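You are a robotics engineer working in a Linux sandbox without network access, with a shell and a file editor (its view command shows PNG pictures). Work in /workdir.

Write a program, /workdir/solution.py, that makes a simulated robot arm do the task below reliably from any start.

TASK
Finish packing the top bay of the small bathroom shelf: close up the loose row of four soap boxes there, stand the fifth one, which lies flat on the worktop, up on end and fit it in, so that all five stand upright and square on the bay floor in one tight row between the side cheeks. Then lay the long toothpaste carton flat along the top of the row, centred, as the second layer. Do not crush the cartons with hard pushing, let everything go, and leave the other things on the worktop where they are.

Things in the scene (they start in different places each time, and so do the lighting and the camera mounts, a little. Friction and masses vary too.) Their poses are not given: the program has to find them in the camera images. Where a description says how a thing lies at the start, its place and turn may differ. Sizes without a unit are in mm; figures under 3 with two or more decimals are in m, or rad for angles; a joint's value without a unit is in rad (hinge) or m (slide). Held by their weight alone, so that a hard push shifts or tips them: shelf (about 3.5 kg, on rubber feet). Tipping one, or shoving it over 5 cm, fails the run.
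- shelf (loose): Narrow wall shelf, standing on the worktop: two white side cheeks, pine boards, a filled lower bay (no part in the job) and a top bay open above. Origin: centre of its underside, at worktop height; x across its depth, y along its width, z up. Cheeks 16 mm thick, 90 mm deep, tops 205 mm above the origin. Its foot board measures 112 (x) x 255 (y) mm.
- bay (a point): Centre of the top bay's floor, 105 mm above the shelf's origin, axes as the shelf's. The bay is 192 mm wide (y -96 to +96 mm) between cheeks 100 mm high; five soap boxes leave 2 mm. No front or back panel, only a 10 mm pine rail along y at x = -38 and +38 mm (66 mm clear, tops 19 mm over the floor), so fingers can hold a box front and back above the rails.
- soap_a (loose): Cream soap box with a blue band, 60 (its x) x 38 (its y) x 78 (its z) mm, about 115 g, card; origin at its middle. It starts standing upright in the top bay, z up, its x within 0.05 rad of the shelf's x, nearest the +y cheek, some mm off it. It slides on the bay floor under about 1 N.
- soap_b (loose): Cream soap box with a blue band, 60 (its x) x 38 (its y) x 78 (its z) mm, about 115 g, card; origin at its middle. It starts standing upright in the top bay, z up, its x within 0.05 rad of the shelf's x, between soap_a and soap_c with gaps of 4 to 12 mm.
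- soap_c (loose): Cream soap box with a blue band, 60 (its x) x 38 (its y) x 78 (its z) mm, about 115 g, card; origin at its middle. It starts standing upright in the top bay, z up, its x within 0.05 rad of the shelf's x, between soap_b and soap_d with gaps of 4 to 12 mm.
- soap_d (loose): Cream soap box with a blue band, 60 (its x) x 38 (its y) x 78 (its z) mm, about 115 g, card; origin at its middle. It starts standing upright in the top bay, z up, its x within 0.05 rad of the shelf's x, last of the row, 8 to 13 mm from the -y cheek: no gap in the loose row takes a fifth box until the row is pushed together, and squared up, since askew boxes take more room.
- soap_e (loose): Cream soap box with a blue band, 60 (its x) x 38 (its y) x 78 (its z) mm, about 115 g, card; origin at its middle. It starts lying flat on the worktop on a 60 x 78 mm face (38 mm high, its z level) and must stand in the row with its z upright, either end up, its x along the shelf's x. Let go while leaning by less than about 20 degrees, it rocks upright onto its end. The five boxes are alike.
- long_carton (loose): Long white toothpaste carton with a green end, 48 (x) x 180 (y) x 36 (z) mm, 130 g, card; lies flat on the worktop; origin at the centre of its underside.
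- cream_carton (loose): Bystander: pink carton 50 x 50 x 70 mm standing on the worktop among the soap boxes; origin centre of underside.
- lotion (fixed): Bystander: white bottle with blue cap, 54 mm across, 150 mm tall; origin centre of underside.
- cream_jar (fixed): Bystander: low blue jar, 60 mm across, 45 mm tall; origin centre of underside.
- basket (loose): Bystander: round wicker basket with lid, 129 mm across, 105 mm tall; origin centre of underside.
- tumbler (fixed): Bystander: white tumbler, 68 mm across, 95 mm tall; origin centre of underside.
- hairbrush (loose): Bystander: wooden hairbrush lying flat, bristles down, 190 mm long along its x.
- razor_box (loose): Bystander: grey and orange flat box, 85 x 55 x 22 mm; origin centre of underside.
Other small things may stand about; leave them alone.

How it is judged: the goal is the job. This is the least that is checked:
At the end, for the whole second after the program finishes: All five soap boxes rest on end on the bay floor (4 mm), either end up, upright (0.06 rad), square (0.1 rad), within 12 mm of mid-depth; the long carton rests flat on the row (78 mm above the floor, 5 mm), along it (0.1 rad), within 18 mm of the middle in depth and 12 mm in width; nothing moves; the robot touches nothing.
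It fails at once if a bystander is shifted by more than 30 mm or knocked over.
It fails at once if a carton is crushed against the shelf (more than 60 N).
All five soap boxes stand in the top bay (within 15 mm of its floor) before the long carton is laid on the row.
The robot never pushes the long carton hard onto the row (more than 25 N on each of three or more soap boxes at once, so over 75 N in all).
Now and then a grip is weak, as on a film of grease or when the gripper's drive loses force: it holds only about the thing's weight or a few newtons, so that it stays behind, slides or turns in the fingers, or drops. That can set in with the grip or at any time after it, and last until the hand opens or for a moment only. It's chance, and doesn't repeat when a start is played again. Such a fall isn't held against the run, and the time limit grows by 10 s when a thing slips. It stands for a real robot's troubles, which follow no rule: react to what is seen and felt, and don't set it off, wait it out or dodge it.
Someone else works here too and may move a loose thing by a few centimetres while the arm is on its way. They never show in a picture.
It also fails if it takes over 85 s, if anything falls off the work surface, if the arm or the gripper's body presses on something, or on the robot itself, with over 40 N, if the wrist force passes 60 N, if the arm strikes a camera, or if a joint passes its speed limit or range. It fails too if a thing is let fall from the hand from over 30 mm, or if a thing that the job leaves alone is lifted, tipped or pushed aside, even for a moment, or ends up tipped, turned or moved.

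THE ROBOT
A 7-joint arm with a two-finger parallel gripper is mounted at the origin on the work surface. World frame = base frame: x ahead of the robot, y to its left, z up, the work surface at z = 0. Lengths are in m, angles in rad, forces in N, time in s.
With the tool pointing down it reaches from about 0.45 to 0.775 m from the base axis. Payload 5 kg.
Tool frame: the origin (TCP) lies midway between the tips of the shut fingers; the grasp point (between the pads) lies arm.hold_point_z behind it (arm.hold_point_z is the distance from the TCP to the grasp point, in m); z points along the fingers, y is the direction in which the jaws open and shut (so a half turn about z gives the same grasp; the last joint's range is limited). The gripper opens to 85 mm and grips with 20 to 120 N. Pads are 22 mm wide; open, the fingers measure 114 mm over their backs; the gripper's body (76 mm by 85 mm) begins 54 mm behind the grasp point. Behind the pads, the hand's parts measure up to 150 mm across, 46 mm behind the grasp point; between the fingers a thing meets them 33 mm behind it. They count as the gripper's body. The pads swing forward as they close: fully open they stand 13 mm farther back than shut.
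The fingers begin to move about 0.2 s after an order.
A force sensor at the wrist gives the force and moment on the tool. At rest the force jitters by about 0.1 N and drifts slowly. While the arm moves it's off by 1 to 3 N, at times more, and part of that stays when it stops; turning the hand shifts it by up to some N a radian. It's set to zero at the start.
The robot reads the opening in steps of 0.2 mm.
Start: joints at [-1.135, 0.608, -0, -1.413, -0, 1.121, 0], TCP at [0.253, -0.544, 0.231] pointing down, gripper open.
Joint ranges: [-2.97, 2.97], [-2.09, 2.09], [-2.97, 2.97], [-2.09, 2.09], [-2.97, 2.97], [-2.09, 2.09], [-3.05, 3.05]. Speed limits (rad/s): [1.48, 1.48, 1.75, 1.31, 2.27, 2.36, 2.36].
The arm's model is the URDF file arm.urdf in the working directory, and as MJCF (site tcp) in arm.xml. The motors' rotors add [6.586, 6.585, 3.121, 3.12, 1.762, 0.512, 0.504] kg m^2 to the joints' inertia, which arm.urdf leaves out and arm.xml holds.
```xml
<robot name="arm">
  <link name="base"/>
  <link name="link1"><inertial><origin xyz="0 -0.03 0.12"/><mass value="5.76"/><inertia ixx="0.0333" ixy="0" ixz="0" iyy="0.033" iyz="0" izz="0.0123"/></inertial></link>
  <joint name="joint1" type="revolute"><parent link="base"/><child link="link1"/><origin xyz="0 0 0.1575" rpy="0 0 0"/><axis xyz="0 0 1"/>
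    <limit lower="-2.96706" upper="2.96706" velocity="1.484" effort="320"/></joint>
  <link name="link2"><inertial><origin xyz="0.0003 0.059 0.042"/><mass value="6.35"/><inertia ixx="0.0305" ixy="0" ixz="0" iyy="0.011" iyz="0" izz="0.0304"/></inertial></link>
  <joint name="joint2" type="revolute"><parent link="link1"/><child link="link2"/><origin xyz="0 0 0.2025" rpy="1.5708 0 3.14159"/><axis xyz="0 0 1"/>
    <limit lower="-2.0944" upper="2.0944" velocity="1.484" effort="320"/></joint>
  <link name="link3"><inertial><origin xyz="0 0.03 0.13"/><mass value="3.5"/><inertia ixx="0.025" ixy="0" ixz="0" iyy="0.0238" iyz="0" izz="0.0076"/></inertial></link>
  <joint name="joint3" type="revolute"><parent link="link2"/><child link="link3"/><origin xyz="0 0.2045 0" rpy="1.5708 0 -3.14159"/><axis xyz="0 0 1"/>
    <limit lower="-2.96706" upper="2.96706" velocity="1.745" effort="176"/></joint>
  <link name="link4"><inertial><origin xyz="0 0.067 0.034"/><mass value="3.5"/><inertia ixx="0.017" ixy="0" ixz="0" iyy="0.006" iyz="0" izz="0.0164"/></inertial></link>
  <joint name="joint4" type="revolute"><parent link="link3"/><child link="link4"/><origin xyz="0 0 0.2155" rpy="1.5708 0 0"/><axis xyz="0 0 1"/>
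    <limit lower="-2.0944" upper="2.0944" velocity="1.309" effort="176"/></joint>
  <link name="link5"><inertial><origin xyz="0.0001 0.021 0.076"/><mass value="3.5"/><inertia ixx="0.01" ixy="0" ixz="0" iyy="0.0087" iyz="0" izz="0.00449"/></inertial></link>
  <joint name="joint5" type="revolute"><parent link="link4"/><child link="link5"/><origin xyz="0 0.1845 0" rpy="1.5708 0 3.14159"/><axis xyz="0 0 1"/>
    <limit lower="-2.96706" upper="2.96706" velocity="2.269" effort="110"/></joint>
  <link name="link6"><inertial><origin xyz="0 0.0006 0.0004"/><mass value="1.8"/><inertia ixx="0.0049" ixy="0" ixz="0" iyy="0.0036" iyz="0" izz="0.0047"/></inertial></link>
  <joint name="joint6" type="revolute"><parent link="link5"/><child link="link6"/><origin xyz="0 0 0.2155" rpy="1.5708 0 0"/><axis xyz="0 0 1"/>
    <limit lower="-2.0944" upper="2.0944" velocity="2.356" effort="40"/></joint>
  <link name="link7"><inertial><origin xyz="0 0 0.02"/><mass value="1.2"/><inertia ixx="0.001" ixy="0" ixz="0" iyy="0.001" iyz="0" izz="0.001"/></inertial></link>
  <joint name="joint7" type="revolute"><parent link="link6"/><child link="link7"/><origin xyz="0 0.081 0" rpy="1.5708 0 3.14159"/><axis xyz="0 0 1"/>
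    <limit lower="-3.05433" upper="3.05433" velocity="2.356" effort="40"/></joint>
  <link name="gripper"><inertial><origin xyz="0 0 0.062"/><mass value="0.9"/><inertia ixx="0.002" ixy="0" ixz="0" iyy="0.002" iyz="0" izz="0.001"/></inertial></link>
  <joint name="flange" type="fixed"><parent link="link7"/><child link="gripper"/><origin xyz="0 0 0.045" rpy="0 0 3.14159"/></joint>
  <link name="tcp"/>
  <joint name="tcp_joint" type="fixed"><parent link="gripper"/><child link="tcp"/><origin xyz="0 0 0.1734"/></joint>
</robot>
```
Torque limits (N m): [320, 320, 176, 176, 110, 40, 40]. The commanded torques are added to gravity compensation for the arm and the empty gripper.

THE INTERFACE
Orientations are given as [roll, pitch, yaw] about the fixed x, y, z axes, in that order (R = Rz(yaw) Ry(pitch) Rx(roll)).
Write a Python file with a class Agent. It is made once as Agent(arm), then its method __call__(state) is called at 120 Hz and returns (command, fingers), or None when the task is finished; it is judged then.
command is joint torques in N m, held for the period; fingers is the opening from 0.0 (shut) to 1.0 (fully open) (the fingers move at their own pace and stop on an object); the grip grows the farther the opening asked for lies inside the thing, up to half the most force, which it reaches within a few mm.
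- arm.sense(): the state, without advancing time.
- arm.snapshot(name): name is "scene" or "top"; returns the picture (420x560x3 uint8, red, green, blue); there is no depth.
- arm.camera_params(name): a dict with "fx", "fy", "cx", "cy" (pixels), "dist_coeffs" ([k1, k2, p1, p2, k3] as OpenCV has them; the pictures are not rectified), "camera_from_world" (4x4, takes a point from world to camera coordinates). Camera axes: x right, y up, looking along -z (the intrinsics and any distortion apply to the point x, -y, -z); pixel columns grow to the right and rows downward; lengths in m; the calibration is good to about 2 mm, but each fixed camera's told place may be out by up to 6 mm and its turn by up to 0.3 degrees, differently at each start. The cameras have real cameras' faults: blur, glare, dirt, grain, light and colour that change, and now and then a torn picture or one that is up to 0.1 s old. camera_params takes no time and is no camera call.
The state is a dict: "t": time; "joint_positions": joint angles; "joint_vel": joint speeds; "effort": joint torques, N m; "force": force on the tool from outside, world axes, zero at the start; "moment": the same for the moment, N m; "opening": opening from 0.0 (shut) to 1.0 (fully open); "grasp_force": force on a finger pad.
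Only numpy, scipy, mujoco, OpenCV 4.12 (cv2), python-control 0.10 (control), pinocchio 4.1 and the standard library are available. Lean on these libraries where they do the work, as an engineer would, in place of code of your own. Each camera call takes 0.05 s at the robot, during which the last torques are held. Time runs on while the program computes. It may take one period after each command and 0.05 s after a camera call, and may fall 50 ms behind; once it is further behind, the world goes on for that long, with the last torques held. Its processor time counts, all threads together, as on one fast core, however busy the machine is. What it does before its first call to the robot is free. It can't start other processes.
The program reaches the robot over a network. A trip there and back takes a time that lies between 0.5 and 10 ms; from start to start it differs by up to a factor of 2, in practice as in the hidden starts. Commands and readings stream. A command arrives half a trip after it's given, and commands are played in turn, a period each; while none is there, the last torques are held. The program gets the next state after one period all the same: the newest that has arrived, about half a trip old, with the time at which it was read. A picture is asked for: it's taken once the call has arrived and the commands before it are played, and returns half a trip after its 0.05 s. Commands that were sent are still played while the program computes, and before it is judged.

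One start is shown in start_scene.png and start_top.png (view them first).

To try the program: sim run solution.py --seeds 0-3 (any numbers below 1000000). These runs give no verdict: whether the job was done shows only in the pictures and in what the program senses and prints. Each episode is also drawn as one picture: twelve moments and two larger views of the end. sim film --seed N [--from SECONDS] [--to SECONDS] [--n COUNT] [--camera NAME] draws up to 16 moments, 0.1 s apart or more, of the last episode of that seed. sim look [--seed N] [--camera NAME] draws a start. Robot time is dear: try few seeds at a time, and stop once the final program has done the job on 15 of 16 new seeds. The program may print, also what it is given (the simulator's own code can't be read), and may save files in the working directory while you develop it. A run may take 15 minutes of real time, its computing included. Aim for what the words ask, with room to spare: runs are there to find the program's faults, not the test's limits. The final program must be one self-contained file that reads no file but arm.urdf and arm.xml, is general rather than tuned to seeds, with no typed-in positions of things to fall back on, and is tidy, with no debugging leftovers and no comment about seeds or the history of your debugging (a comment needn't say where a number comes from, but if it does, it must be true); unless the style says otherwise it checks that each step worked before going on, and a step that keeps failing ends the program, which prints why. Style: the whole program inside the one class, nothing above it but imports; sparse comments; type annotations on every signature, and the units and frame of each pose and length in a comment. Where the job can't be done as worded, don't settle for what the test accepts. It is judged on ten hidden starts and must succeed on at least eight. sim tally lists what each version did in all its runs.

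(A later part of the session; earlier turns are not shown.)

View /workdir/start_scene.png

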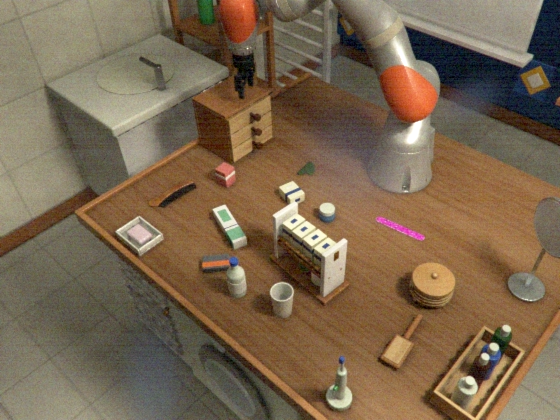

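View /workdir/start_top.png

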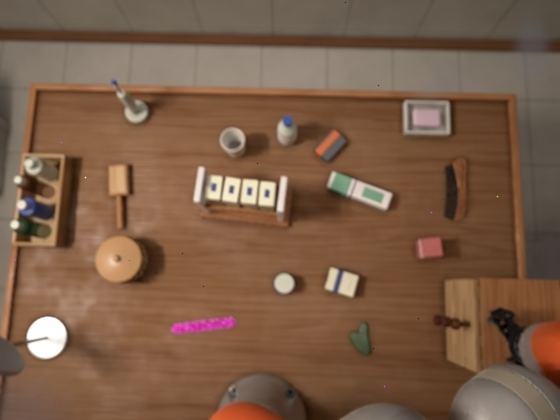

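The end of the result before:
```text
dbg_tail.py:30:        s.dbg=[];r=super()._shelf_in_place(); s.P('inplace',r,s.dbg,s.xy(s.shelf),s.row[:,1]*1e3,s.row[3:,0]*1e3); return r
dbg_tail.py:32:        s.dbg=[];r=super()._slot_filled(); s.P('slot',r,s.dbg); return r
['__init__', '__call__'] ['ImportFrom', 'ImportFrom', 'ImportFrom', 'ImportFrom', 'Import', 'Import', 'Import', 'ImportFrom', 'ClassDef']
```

```bash
cd /workdir && md5sum solution.py && sim run solution.py --seeds 100-103 2>&1 | tail -40
```

```text
b7cc403ad2275cf2396d1919d97097f2  solution.py
seed 100: ran (48.04 s, 2.48 s of it while the program computed)
  peaks (forces smoothed over 0.04 s; joint_speed as a share of its limit): {'wrist_N': 14.45, 'joint_speed': 0.7}
  printed:
    46.7 s: five boxes in the row and the carton on top.
seed 101: ran (47.38 s, 2.35 s of it while the program computed)
  peaks (forces smoothed over 0.04 s; joint_speed as a share of its limit): {'wrist_N': 15.05, 'joint_speed': 0.7}
  printed:
    46.1 s: five boxes in the row and the carton on top.
seed 102: ran (51.07 s, 2.66 s of it while the program computed)
  peaks (forces smoothed over 0.04 s; joint_speed as a share of its limit): {'wrist_N': 13.57, 'joint_speed': 0.7}; upsets: ['soap_e was moved 26 mm at 13.7 s']
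  printed:
    49.8 s: five boxes in the row and the carton on top.
seed 103: ran (57.38 s, 4.1 s of it while the program computed)
  peaks (forces smoothed over 0.04 s; joint_speed as a share of its limit): {'wrist_N': 17.05, 'joint_speed': 0.7}; upsets: ['soap_e was moved 18 mm at 6.5 s']
  printed:
    10.3 s, close row: the row is not tight yet
    56.1 s: five boxes in the row and the carton on top.
seed 100 drawn, picture: /workdir/pics/film_49_100.png
seed 101 drawn, picture: /workdir/pics/film_49_101.png
seed 102 drawn, picture: /workdir/pics/film_49_102.png
seed 103 drawn, picture: /workdir/pics/film_49_103.png
4 run
```

View /workdir/pics/film_49_100.png

View /workdir/pics/film_49_101.png

View /workdir/pics/film_49_102.png

View /workdir/pics/film_49_103.png

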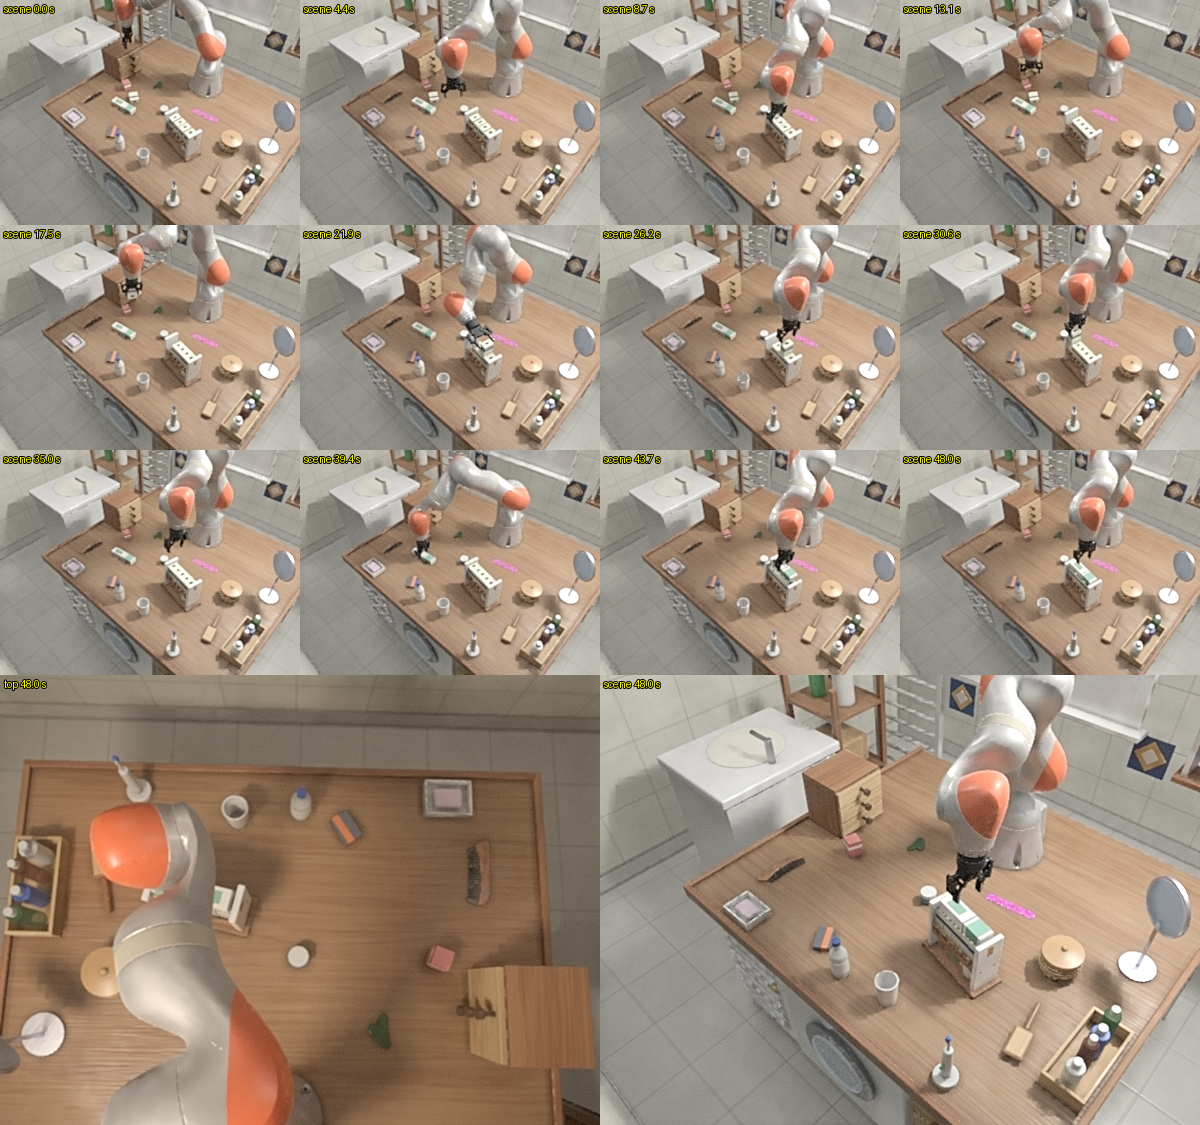

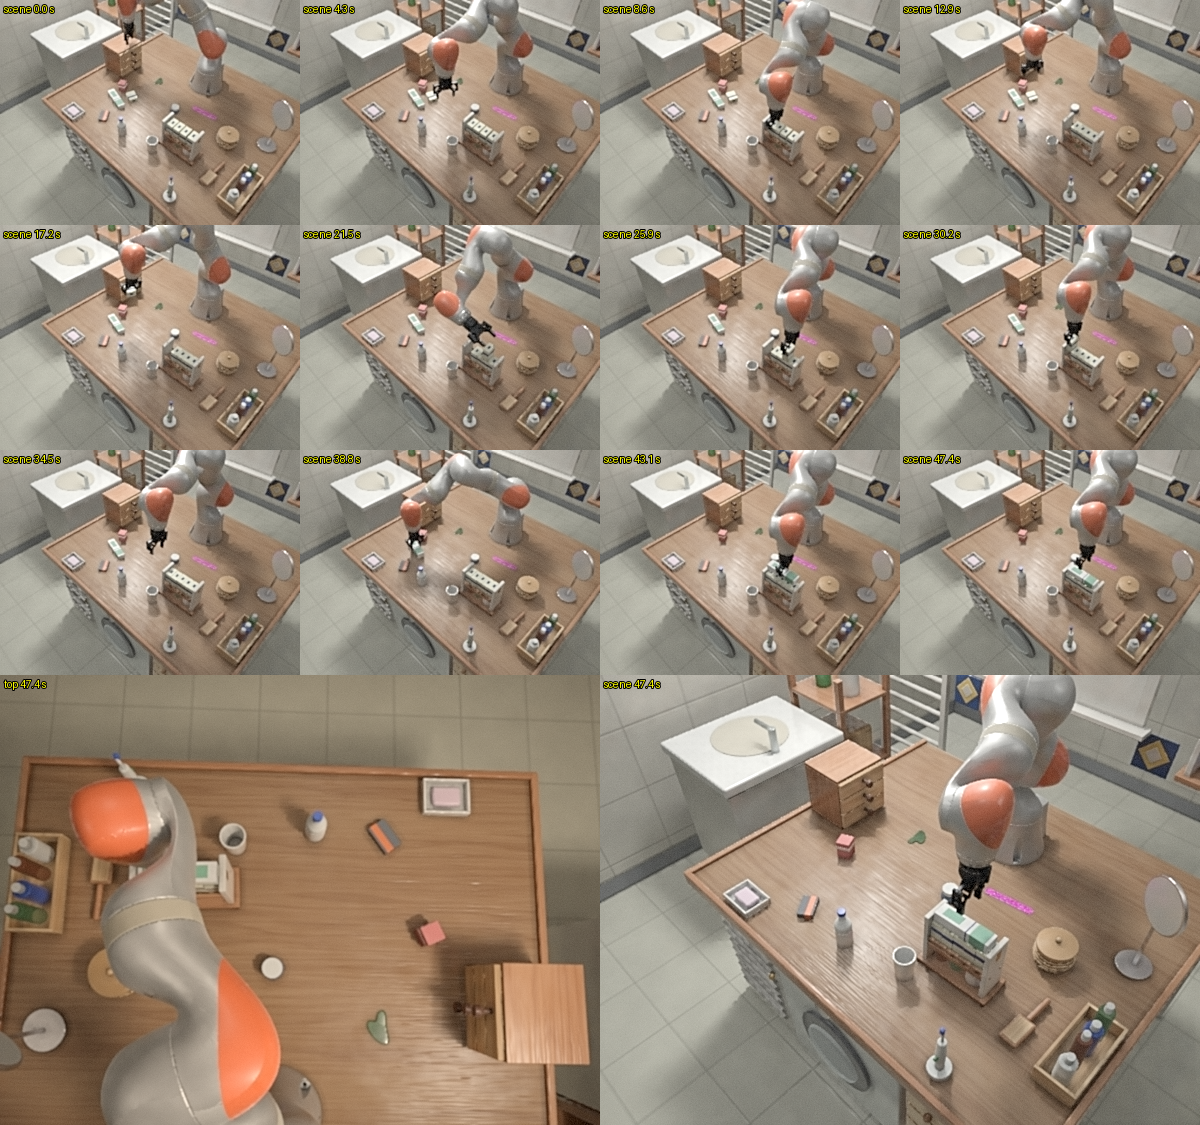

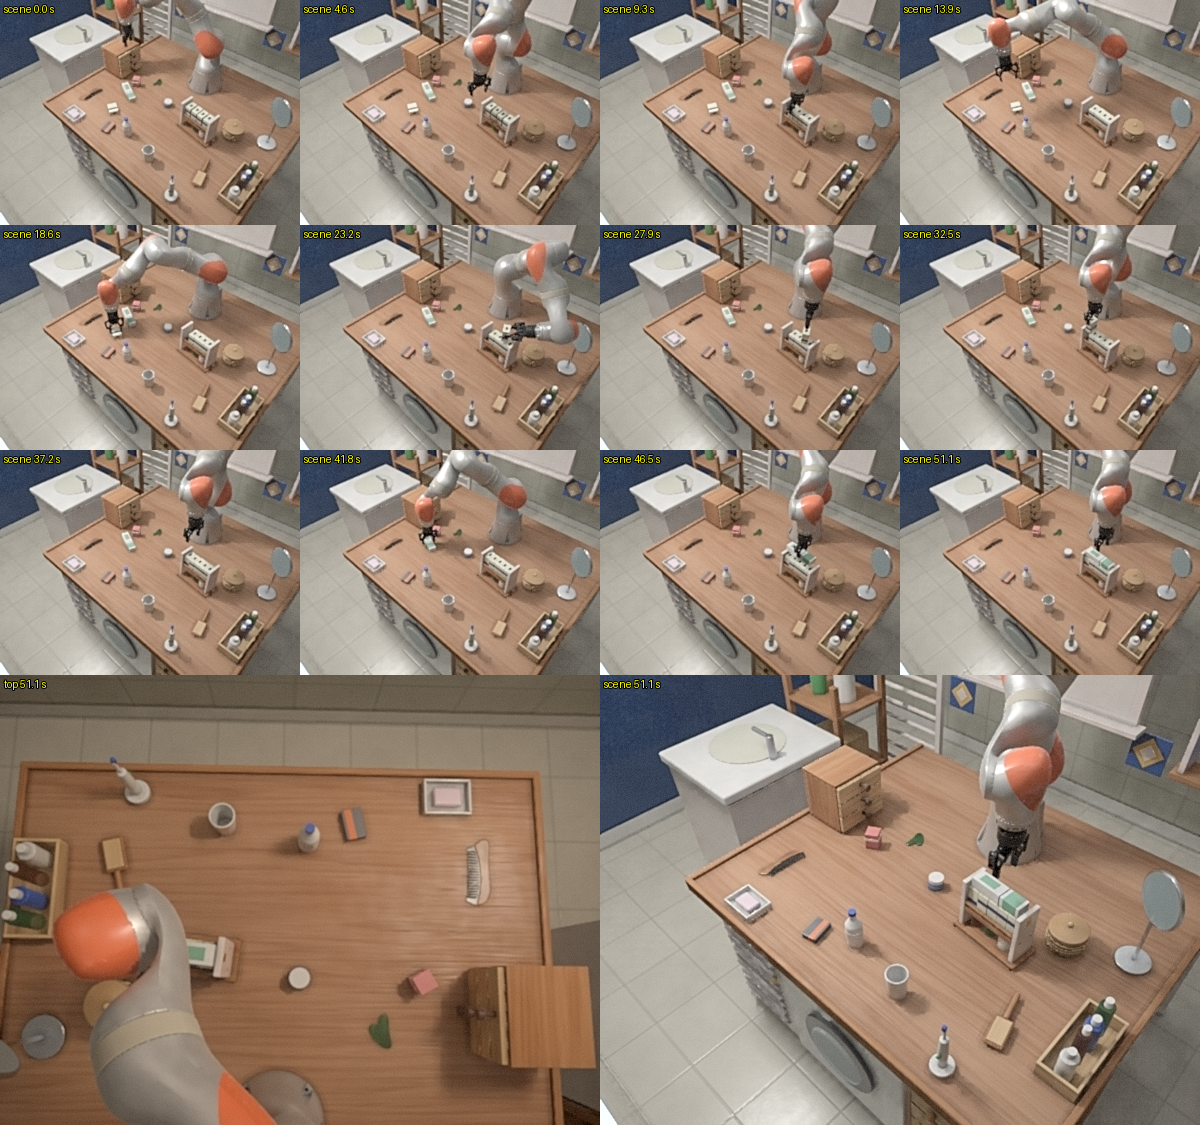

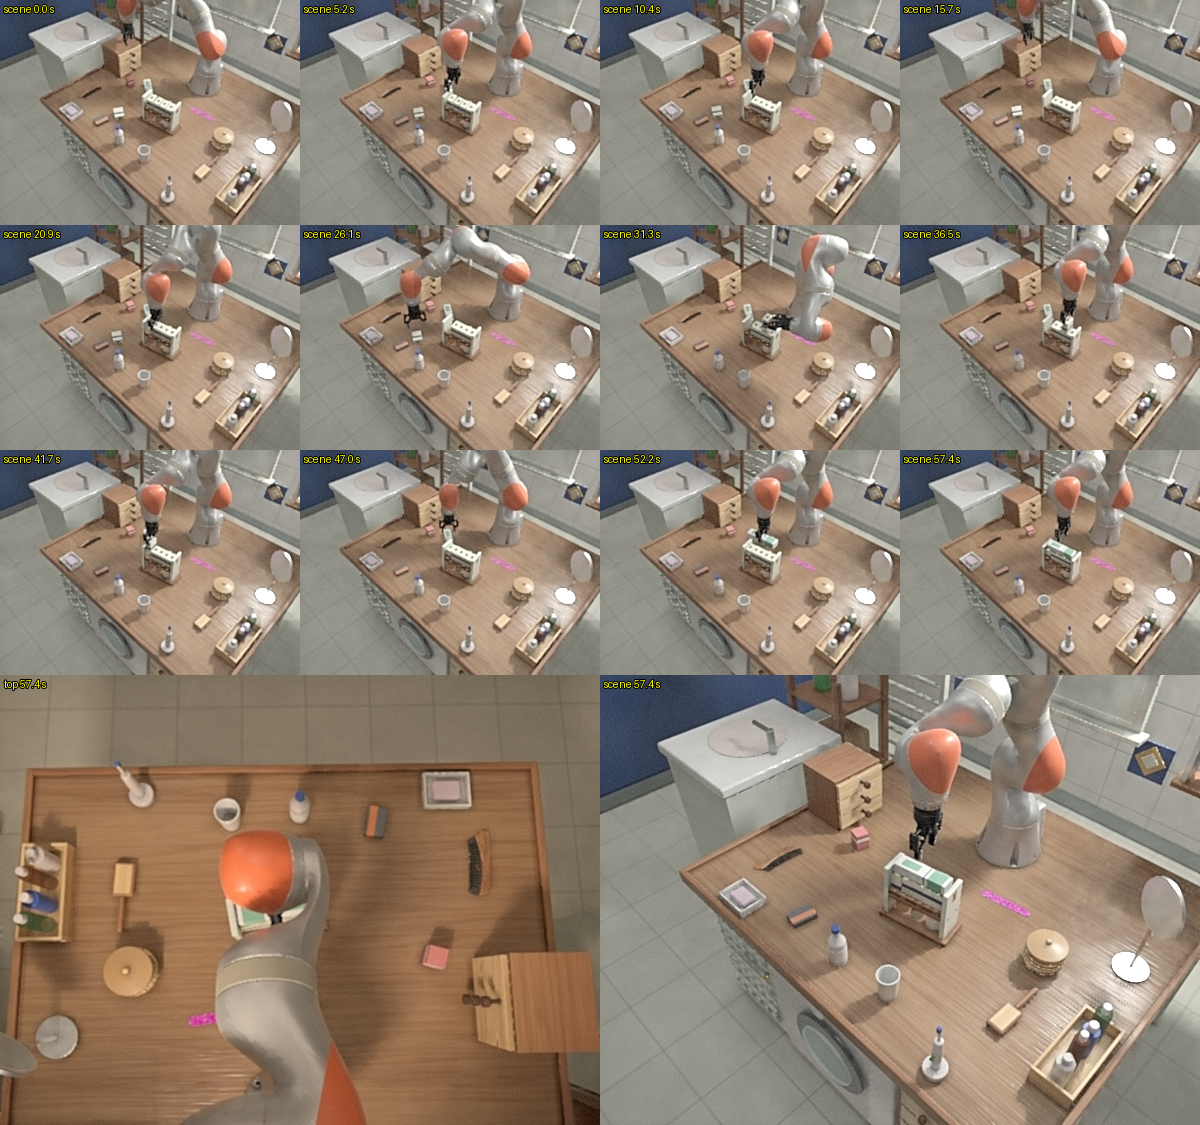

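```bash
cd /workdir && ls data | tail -3; cat /tmp/lk.py; sed -n 1,80p dbg_tail.py; sim look --seed 102 --camera scene; sim look --seed 102 --camera top
```

```bash
cd /workdir && sim film --seed 102 --from 21.5 --to 26 --n 6 --camera top
```

```text
s1799218915793.pkl
s1799218915845.pkl
s1799218916069.pkl
import sys,pickle,numpy as np,cv2
L,K=pickle.load(open(f'/workdir/data/r{sys.argv[1]}.pkl','rb'));rows=[]
for t in map(float,sys.argv[2:]):
    i=int(np.argmin([abs(k['t']-t) for k in K[::2]]))*2;r=[]
    for k in K[i:i+2]:
        im=(k['im']*min(3.,110/k['im'].mean())).clip(0,255).astype('u1')[:,:,::-1].copy();c,_=cv2.findContours(k['arm'],0,2);cv2.drawContours(im,c,-1,(0,255,0),1)
        r.append(cv2.resize(im[80:360,100:480],None,fx=2,fy=2,interpolation=cv2.INTER_CUBIC))
    rows.append(np.hstack(r))
cv2.imwrite('/tmp/l.png',np.vstack(rows))

import pickle, time, os
Base=Agent
class Agent(Base):
    def __init__(s,arm):
        super().__init__(arm); s.log=[]; s.looks=[]; s.id=str(time.time_ns())[-12:-4]; print('id',s.id)
    def P(s,*a):
        with np.printoptions(precision=1,suppress=True): print(f"[{s.state['t']:.1f}]",*a)
    def xy(s,p): return np.r_[p.translation,pin.rpy.matrixToRpy(s._footprint(p).rotation)[2]]*1e3
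    def __call__(s,st):
        try: r=super().__call__(st)
        except Exception:
            import traceback; print(traceback.format_exc()); r=None
        w=s.held is not None and st['grasp_force']<50
        if w!=getattr(s,'w',False): s.P('WEAK' if w else 'weak end',round(st['grasp_force']))
        s.w=w
        s.log.append(np.r_[st['t'],st['force'],st['moment'],st['opening'],st['grasp_force'],st['joint_positions'],s.q])
        if r is None or st['t']>84 and len(s.log)%60==0: pickle.dump((np.array(s.log),s.looks),open(f'data/r{s.id}.pkl','wb'))
        return r
    def _develop(s,cam,frames,q):
        super()._develop(cam,frames,q)
        s.looks.append(dict(t=s.state['t'],im=cam['image'].clip(0,255).astype('u1'),arm=cam['arm'],P=cam['P'].copy(),eye=cam['eye'].copy(),K=cam['K'],q=q.copy(),shelf=getattr(s,'shelf',pin.SE3.Identity()).homogeneous))
    def _search(s,*a,**k):
        r=super()._search(*a,**k); s.sc=r[0][0]; s.scs=getattr(s,'scs',[])[-2:]+[round(r[0][0],2)]; return r
    def _locate(s,n,m,r,near=None):
        try: p=super()._locate(n,m,r,near)
        except RuntimeError: s.P('locate fail',n,s.scs); raise
        s.P('loc',n,round(s.sc,2),round(s._print_match(m,p),2),s.xy(p),'' if near is None else s.xy(p)-s.xy(near)); return p
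    def _shelf_in_place(s):
        s.dbg=[];r=super()._shelf_in_place(); s.P('inplace',r,s.dbg,s.xy(s.shelf),s.row[:,1]*1e3,s.row[3:,0]*1e3); return r
    def _slot_filled(s):
        s.dbg=[];r=super()._slot_filled(); s.P('slot',r,s.dbg); return r
    def _centred(s,c):
        s.P('carton on row',round(s._print_match(s.carton_model,c),2),s.xy(s.shelf.actInv(c)),round(c.rotation[2,1],3)); return super()._centred(c)
    def _slide(s,d,dist,sp,lim,**k):
        r=yield from super()._slide(d,dist,sp,lim,**k)
        if r[0] or k.get('creep'): s.P('slide',d,round(dist*1e3,1),r[0],round(r[1]*1e3,1),'F',s._felt(),'at',s.shelf.actInv(s._hand(s.q).translation)*1e3)
        return r
    def _grasp(s,*a,**k):
        yield from super()._grasp(*a,**k); s.P('grip',round(s._width()*1e3,1),round(s.state['grasp_force']),s._felt())
    def _calibrate(s,seen,truth=None):
        if truth is not None: s.P('calib',[(k,(truth-v)*1e3) for k,v in seen.items()])
        return super()._calibrate(seen,truth)
picture: /workdir/pics/look_2.png
picture: /workdir/pics/look_3.png
```

```text
picture: /workdir/pics/part_2_102.png
```

View /workdir/pics/part_2_102.png

```bash
cd /workdir && python3 - <<'EOF'
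import pickle,glob,cv2,numpy as np,os
f=sorted(glob.glob('data/r*.pkl'),key=os.path.getmtime)[-1]
L,K=pickle.load(open(f,'rb'))
print(f,K[0]['eye'],K[1]['eye'])
ims=[cv2.resize(k['im'][:,:,::-1],None,fx=1.6,fy=1.6) for k in K[:2]]
cv2.imwrite('/tmp/l.png',np.hstack(ims))
for f in sorted(glob.glob('data/r*.pkl'),key=os.path.getmtime):
    L,K=pickle.load(open(f,'rb'))
    if 'shelf' in K[-1]: S=K[-1]['shelf'];print(S[:2,3].round(2),round(np.arctan2(S[1,0],S[0,0]),2),end='; ')
EOF
```

View /tmp/l.png

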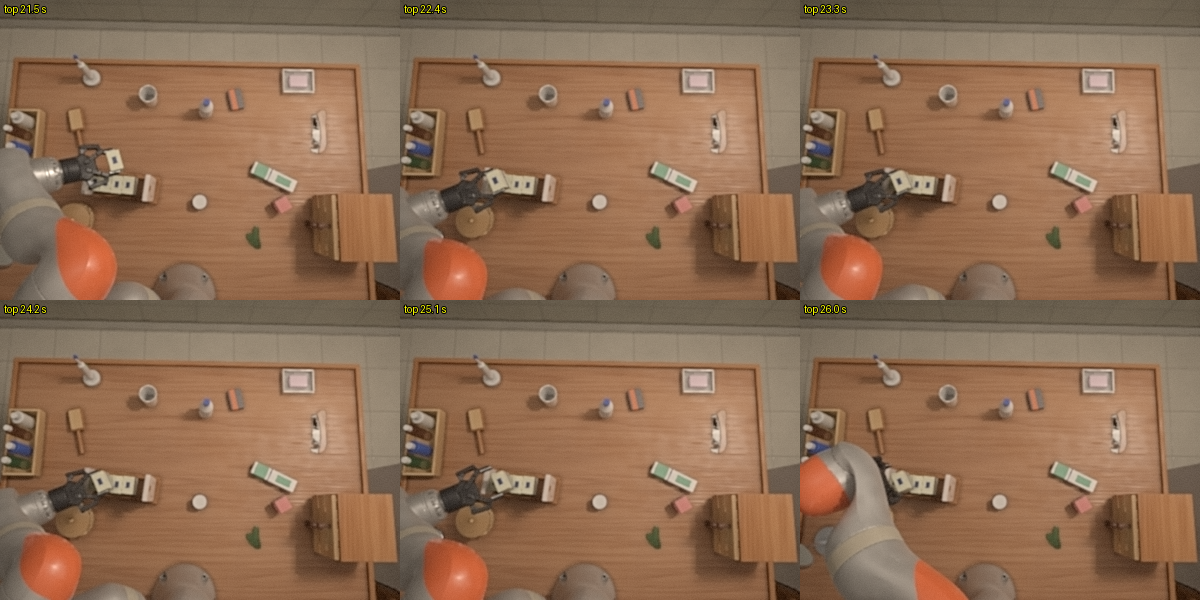

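```text
data/r52254935.pkl [ 0.33064124 -0.01329757  1.3637689 ] [1.36784734 0.7691255  1.28495368]
[0.46 0.15] -0.25; [0.47 0.15] -0.25; [0.55 0.29] 0.22; [0.63 0.19] 0.04; [0.68 0.08] -0.21; [0.55 0.23] -0.1; [0.53 0.23] -0.2; [0.62 0.14] -0.06; [0.49 0.23] -0.14; [0.63 0.19] 0.05; [0.63 0.22] 0.14; [0.49 0.22] 0.13; [0.63 0.22] 0.14; [0.55 0.06] -0.19; [0.63 0.19] 0.06; [0.47 0.15] -0.24; [0.63 0.22] 0.14; [0.55 0.29] 0.23; [0.62 0.03] -0.22; [0.51 0.26] -0.16; [0.56 0.3 ] -0.22; [0.62 0.17] -0.11; [ 0.48 -0.05] -0.18; [0.59 0.04] -0.07; [0.6  0.22] -0.21; [0.48 0.3 ] -0.21; [0.49 0.03] 0.18; [0.63 0.19] 0.05; [0.55 0.06] -0.17; [0.51 0.04] -0.07;
```

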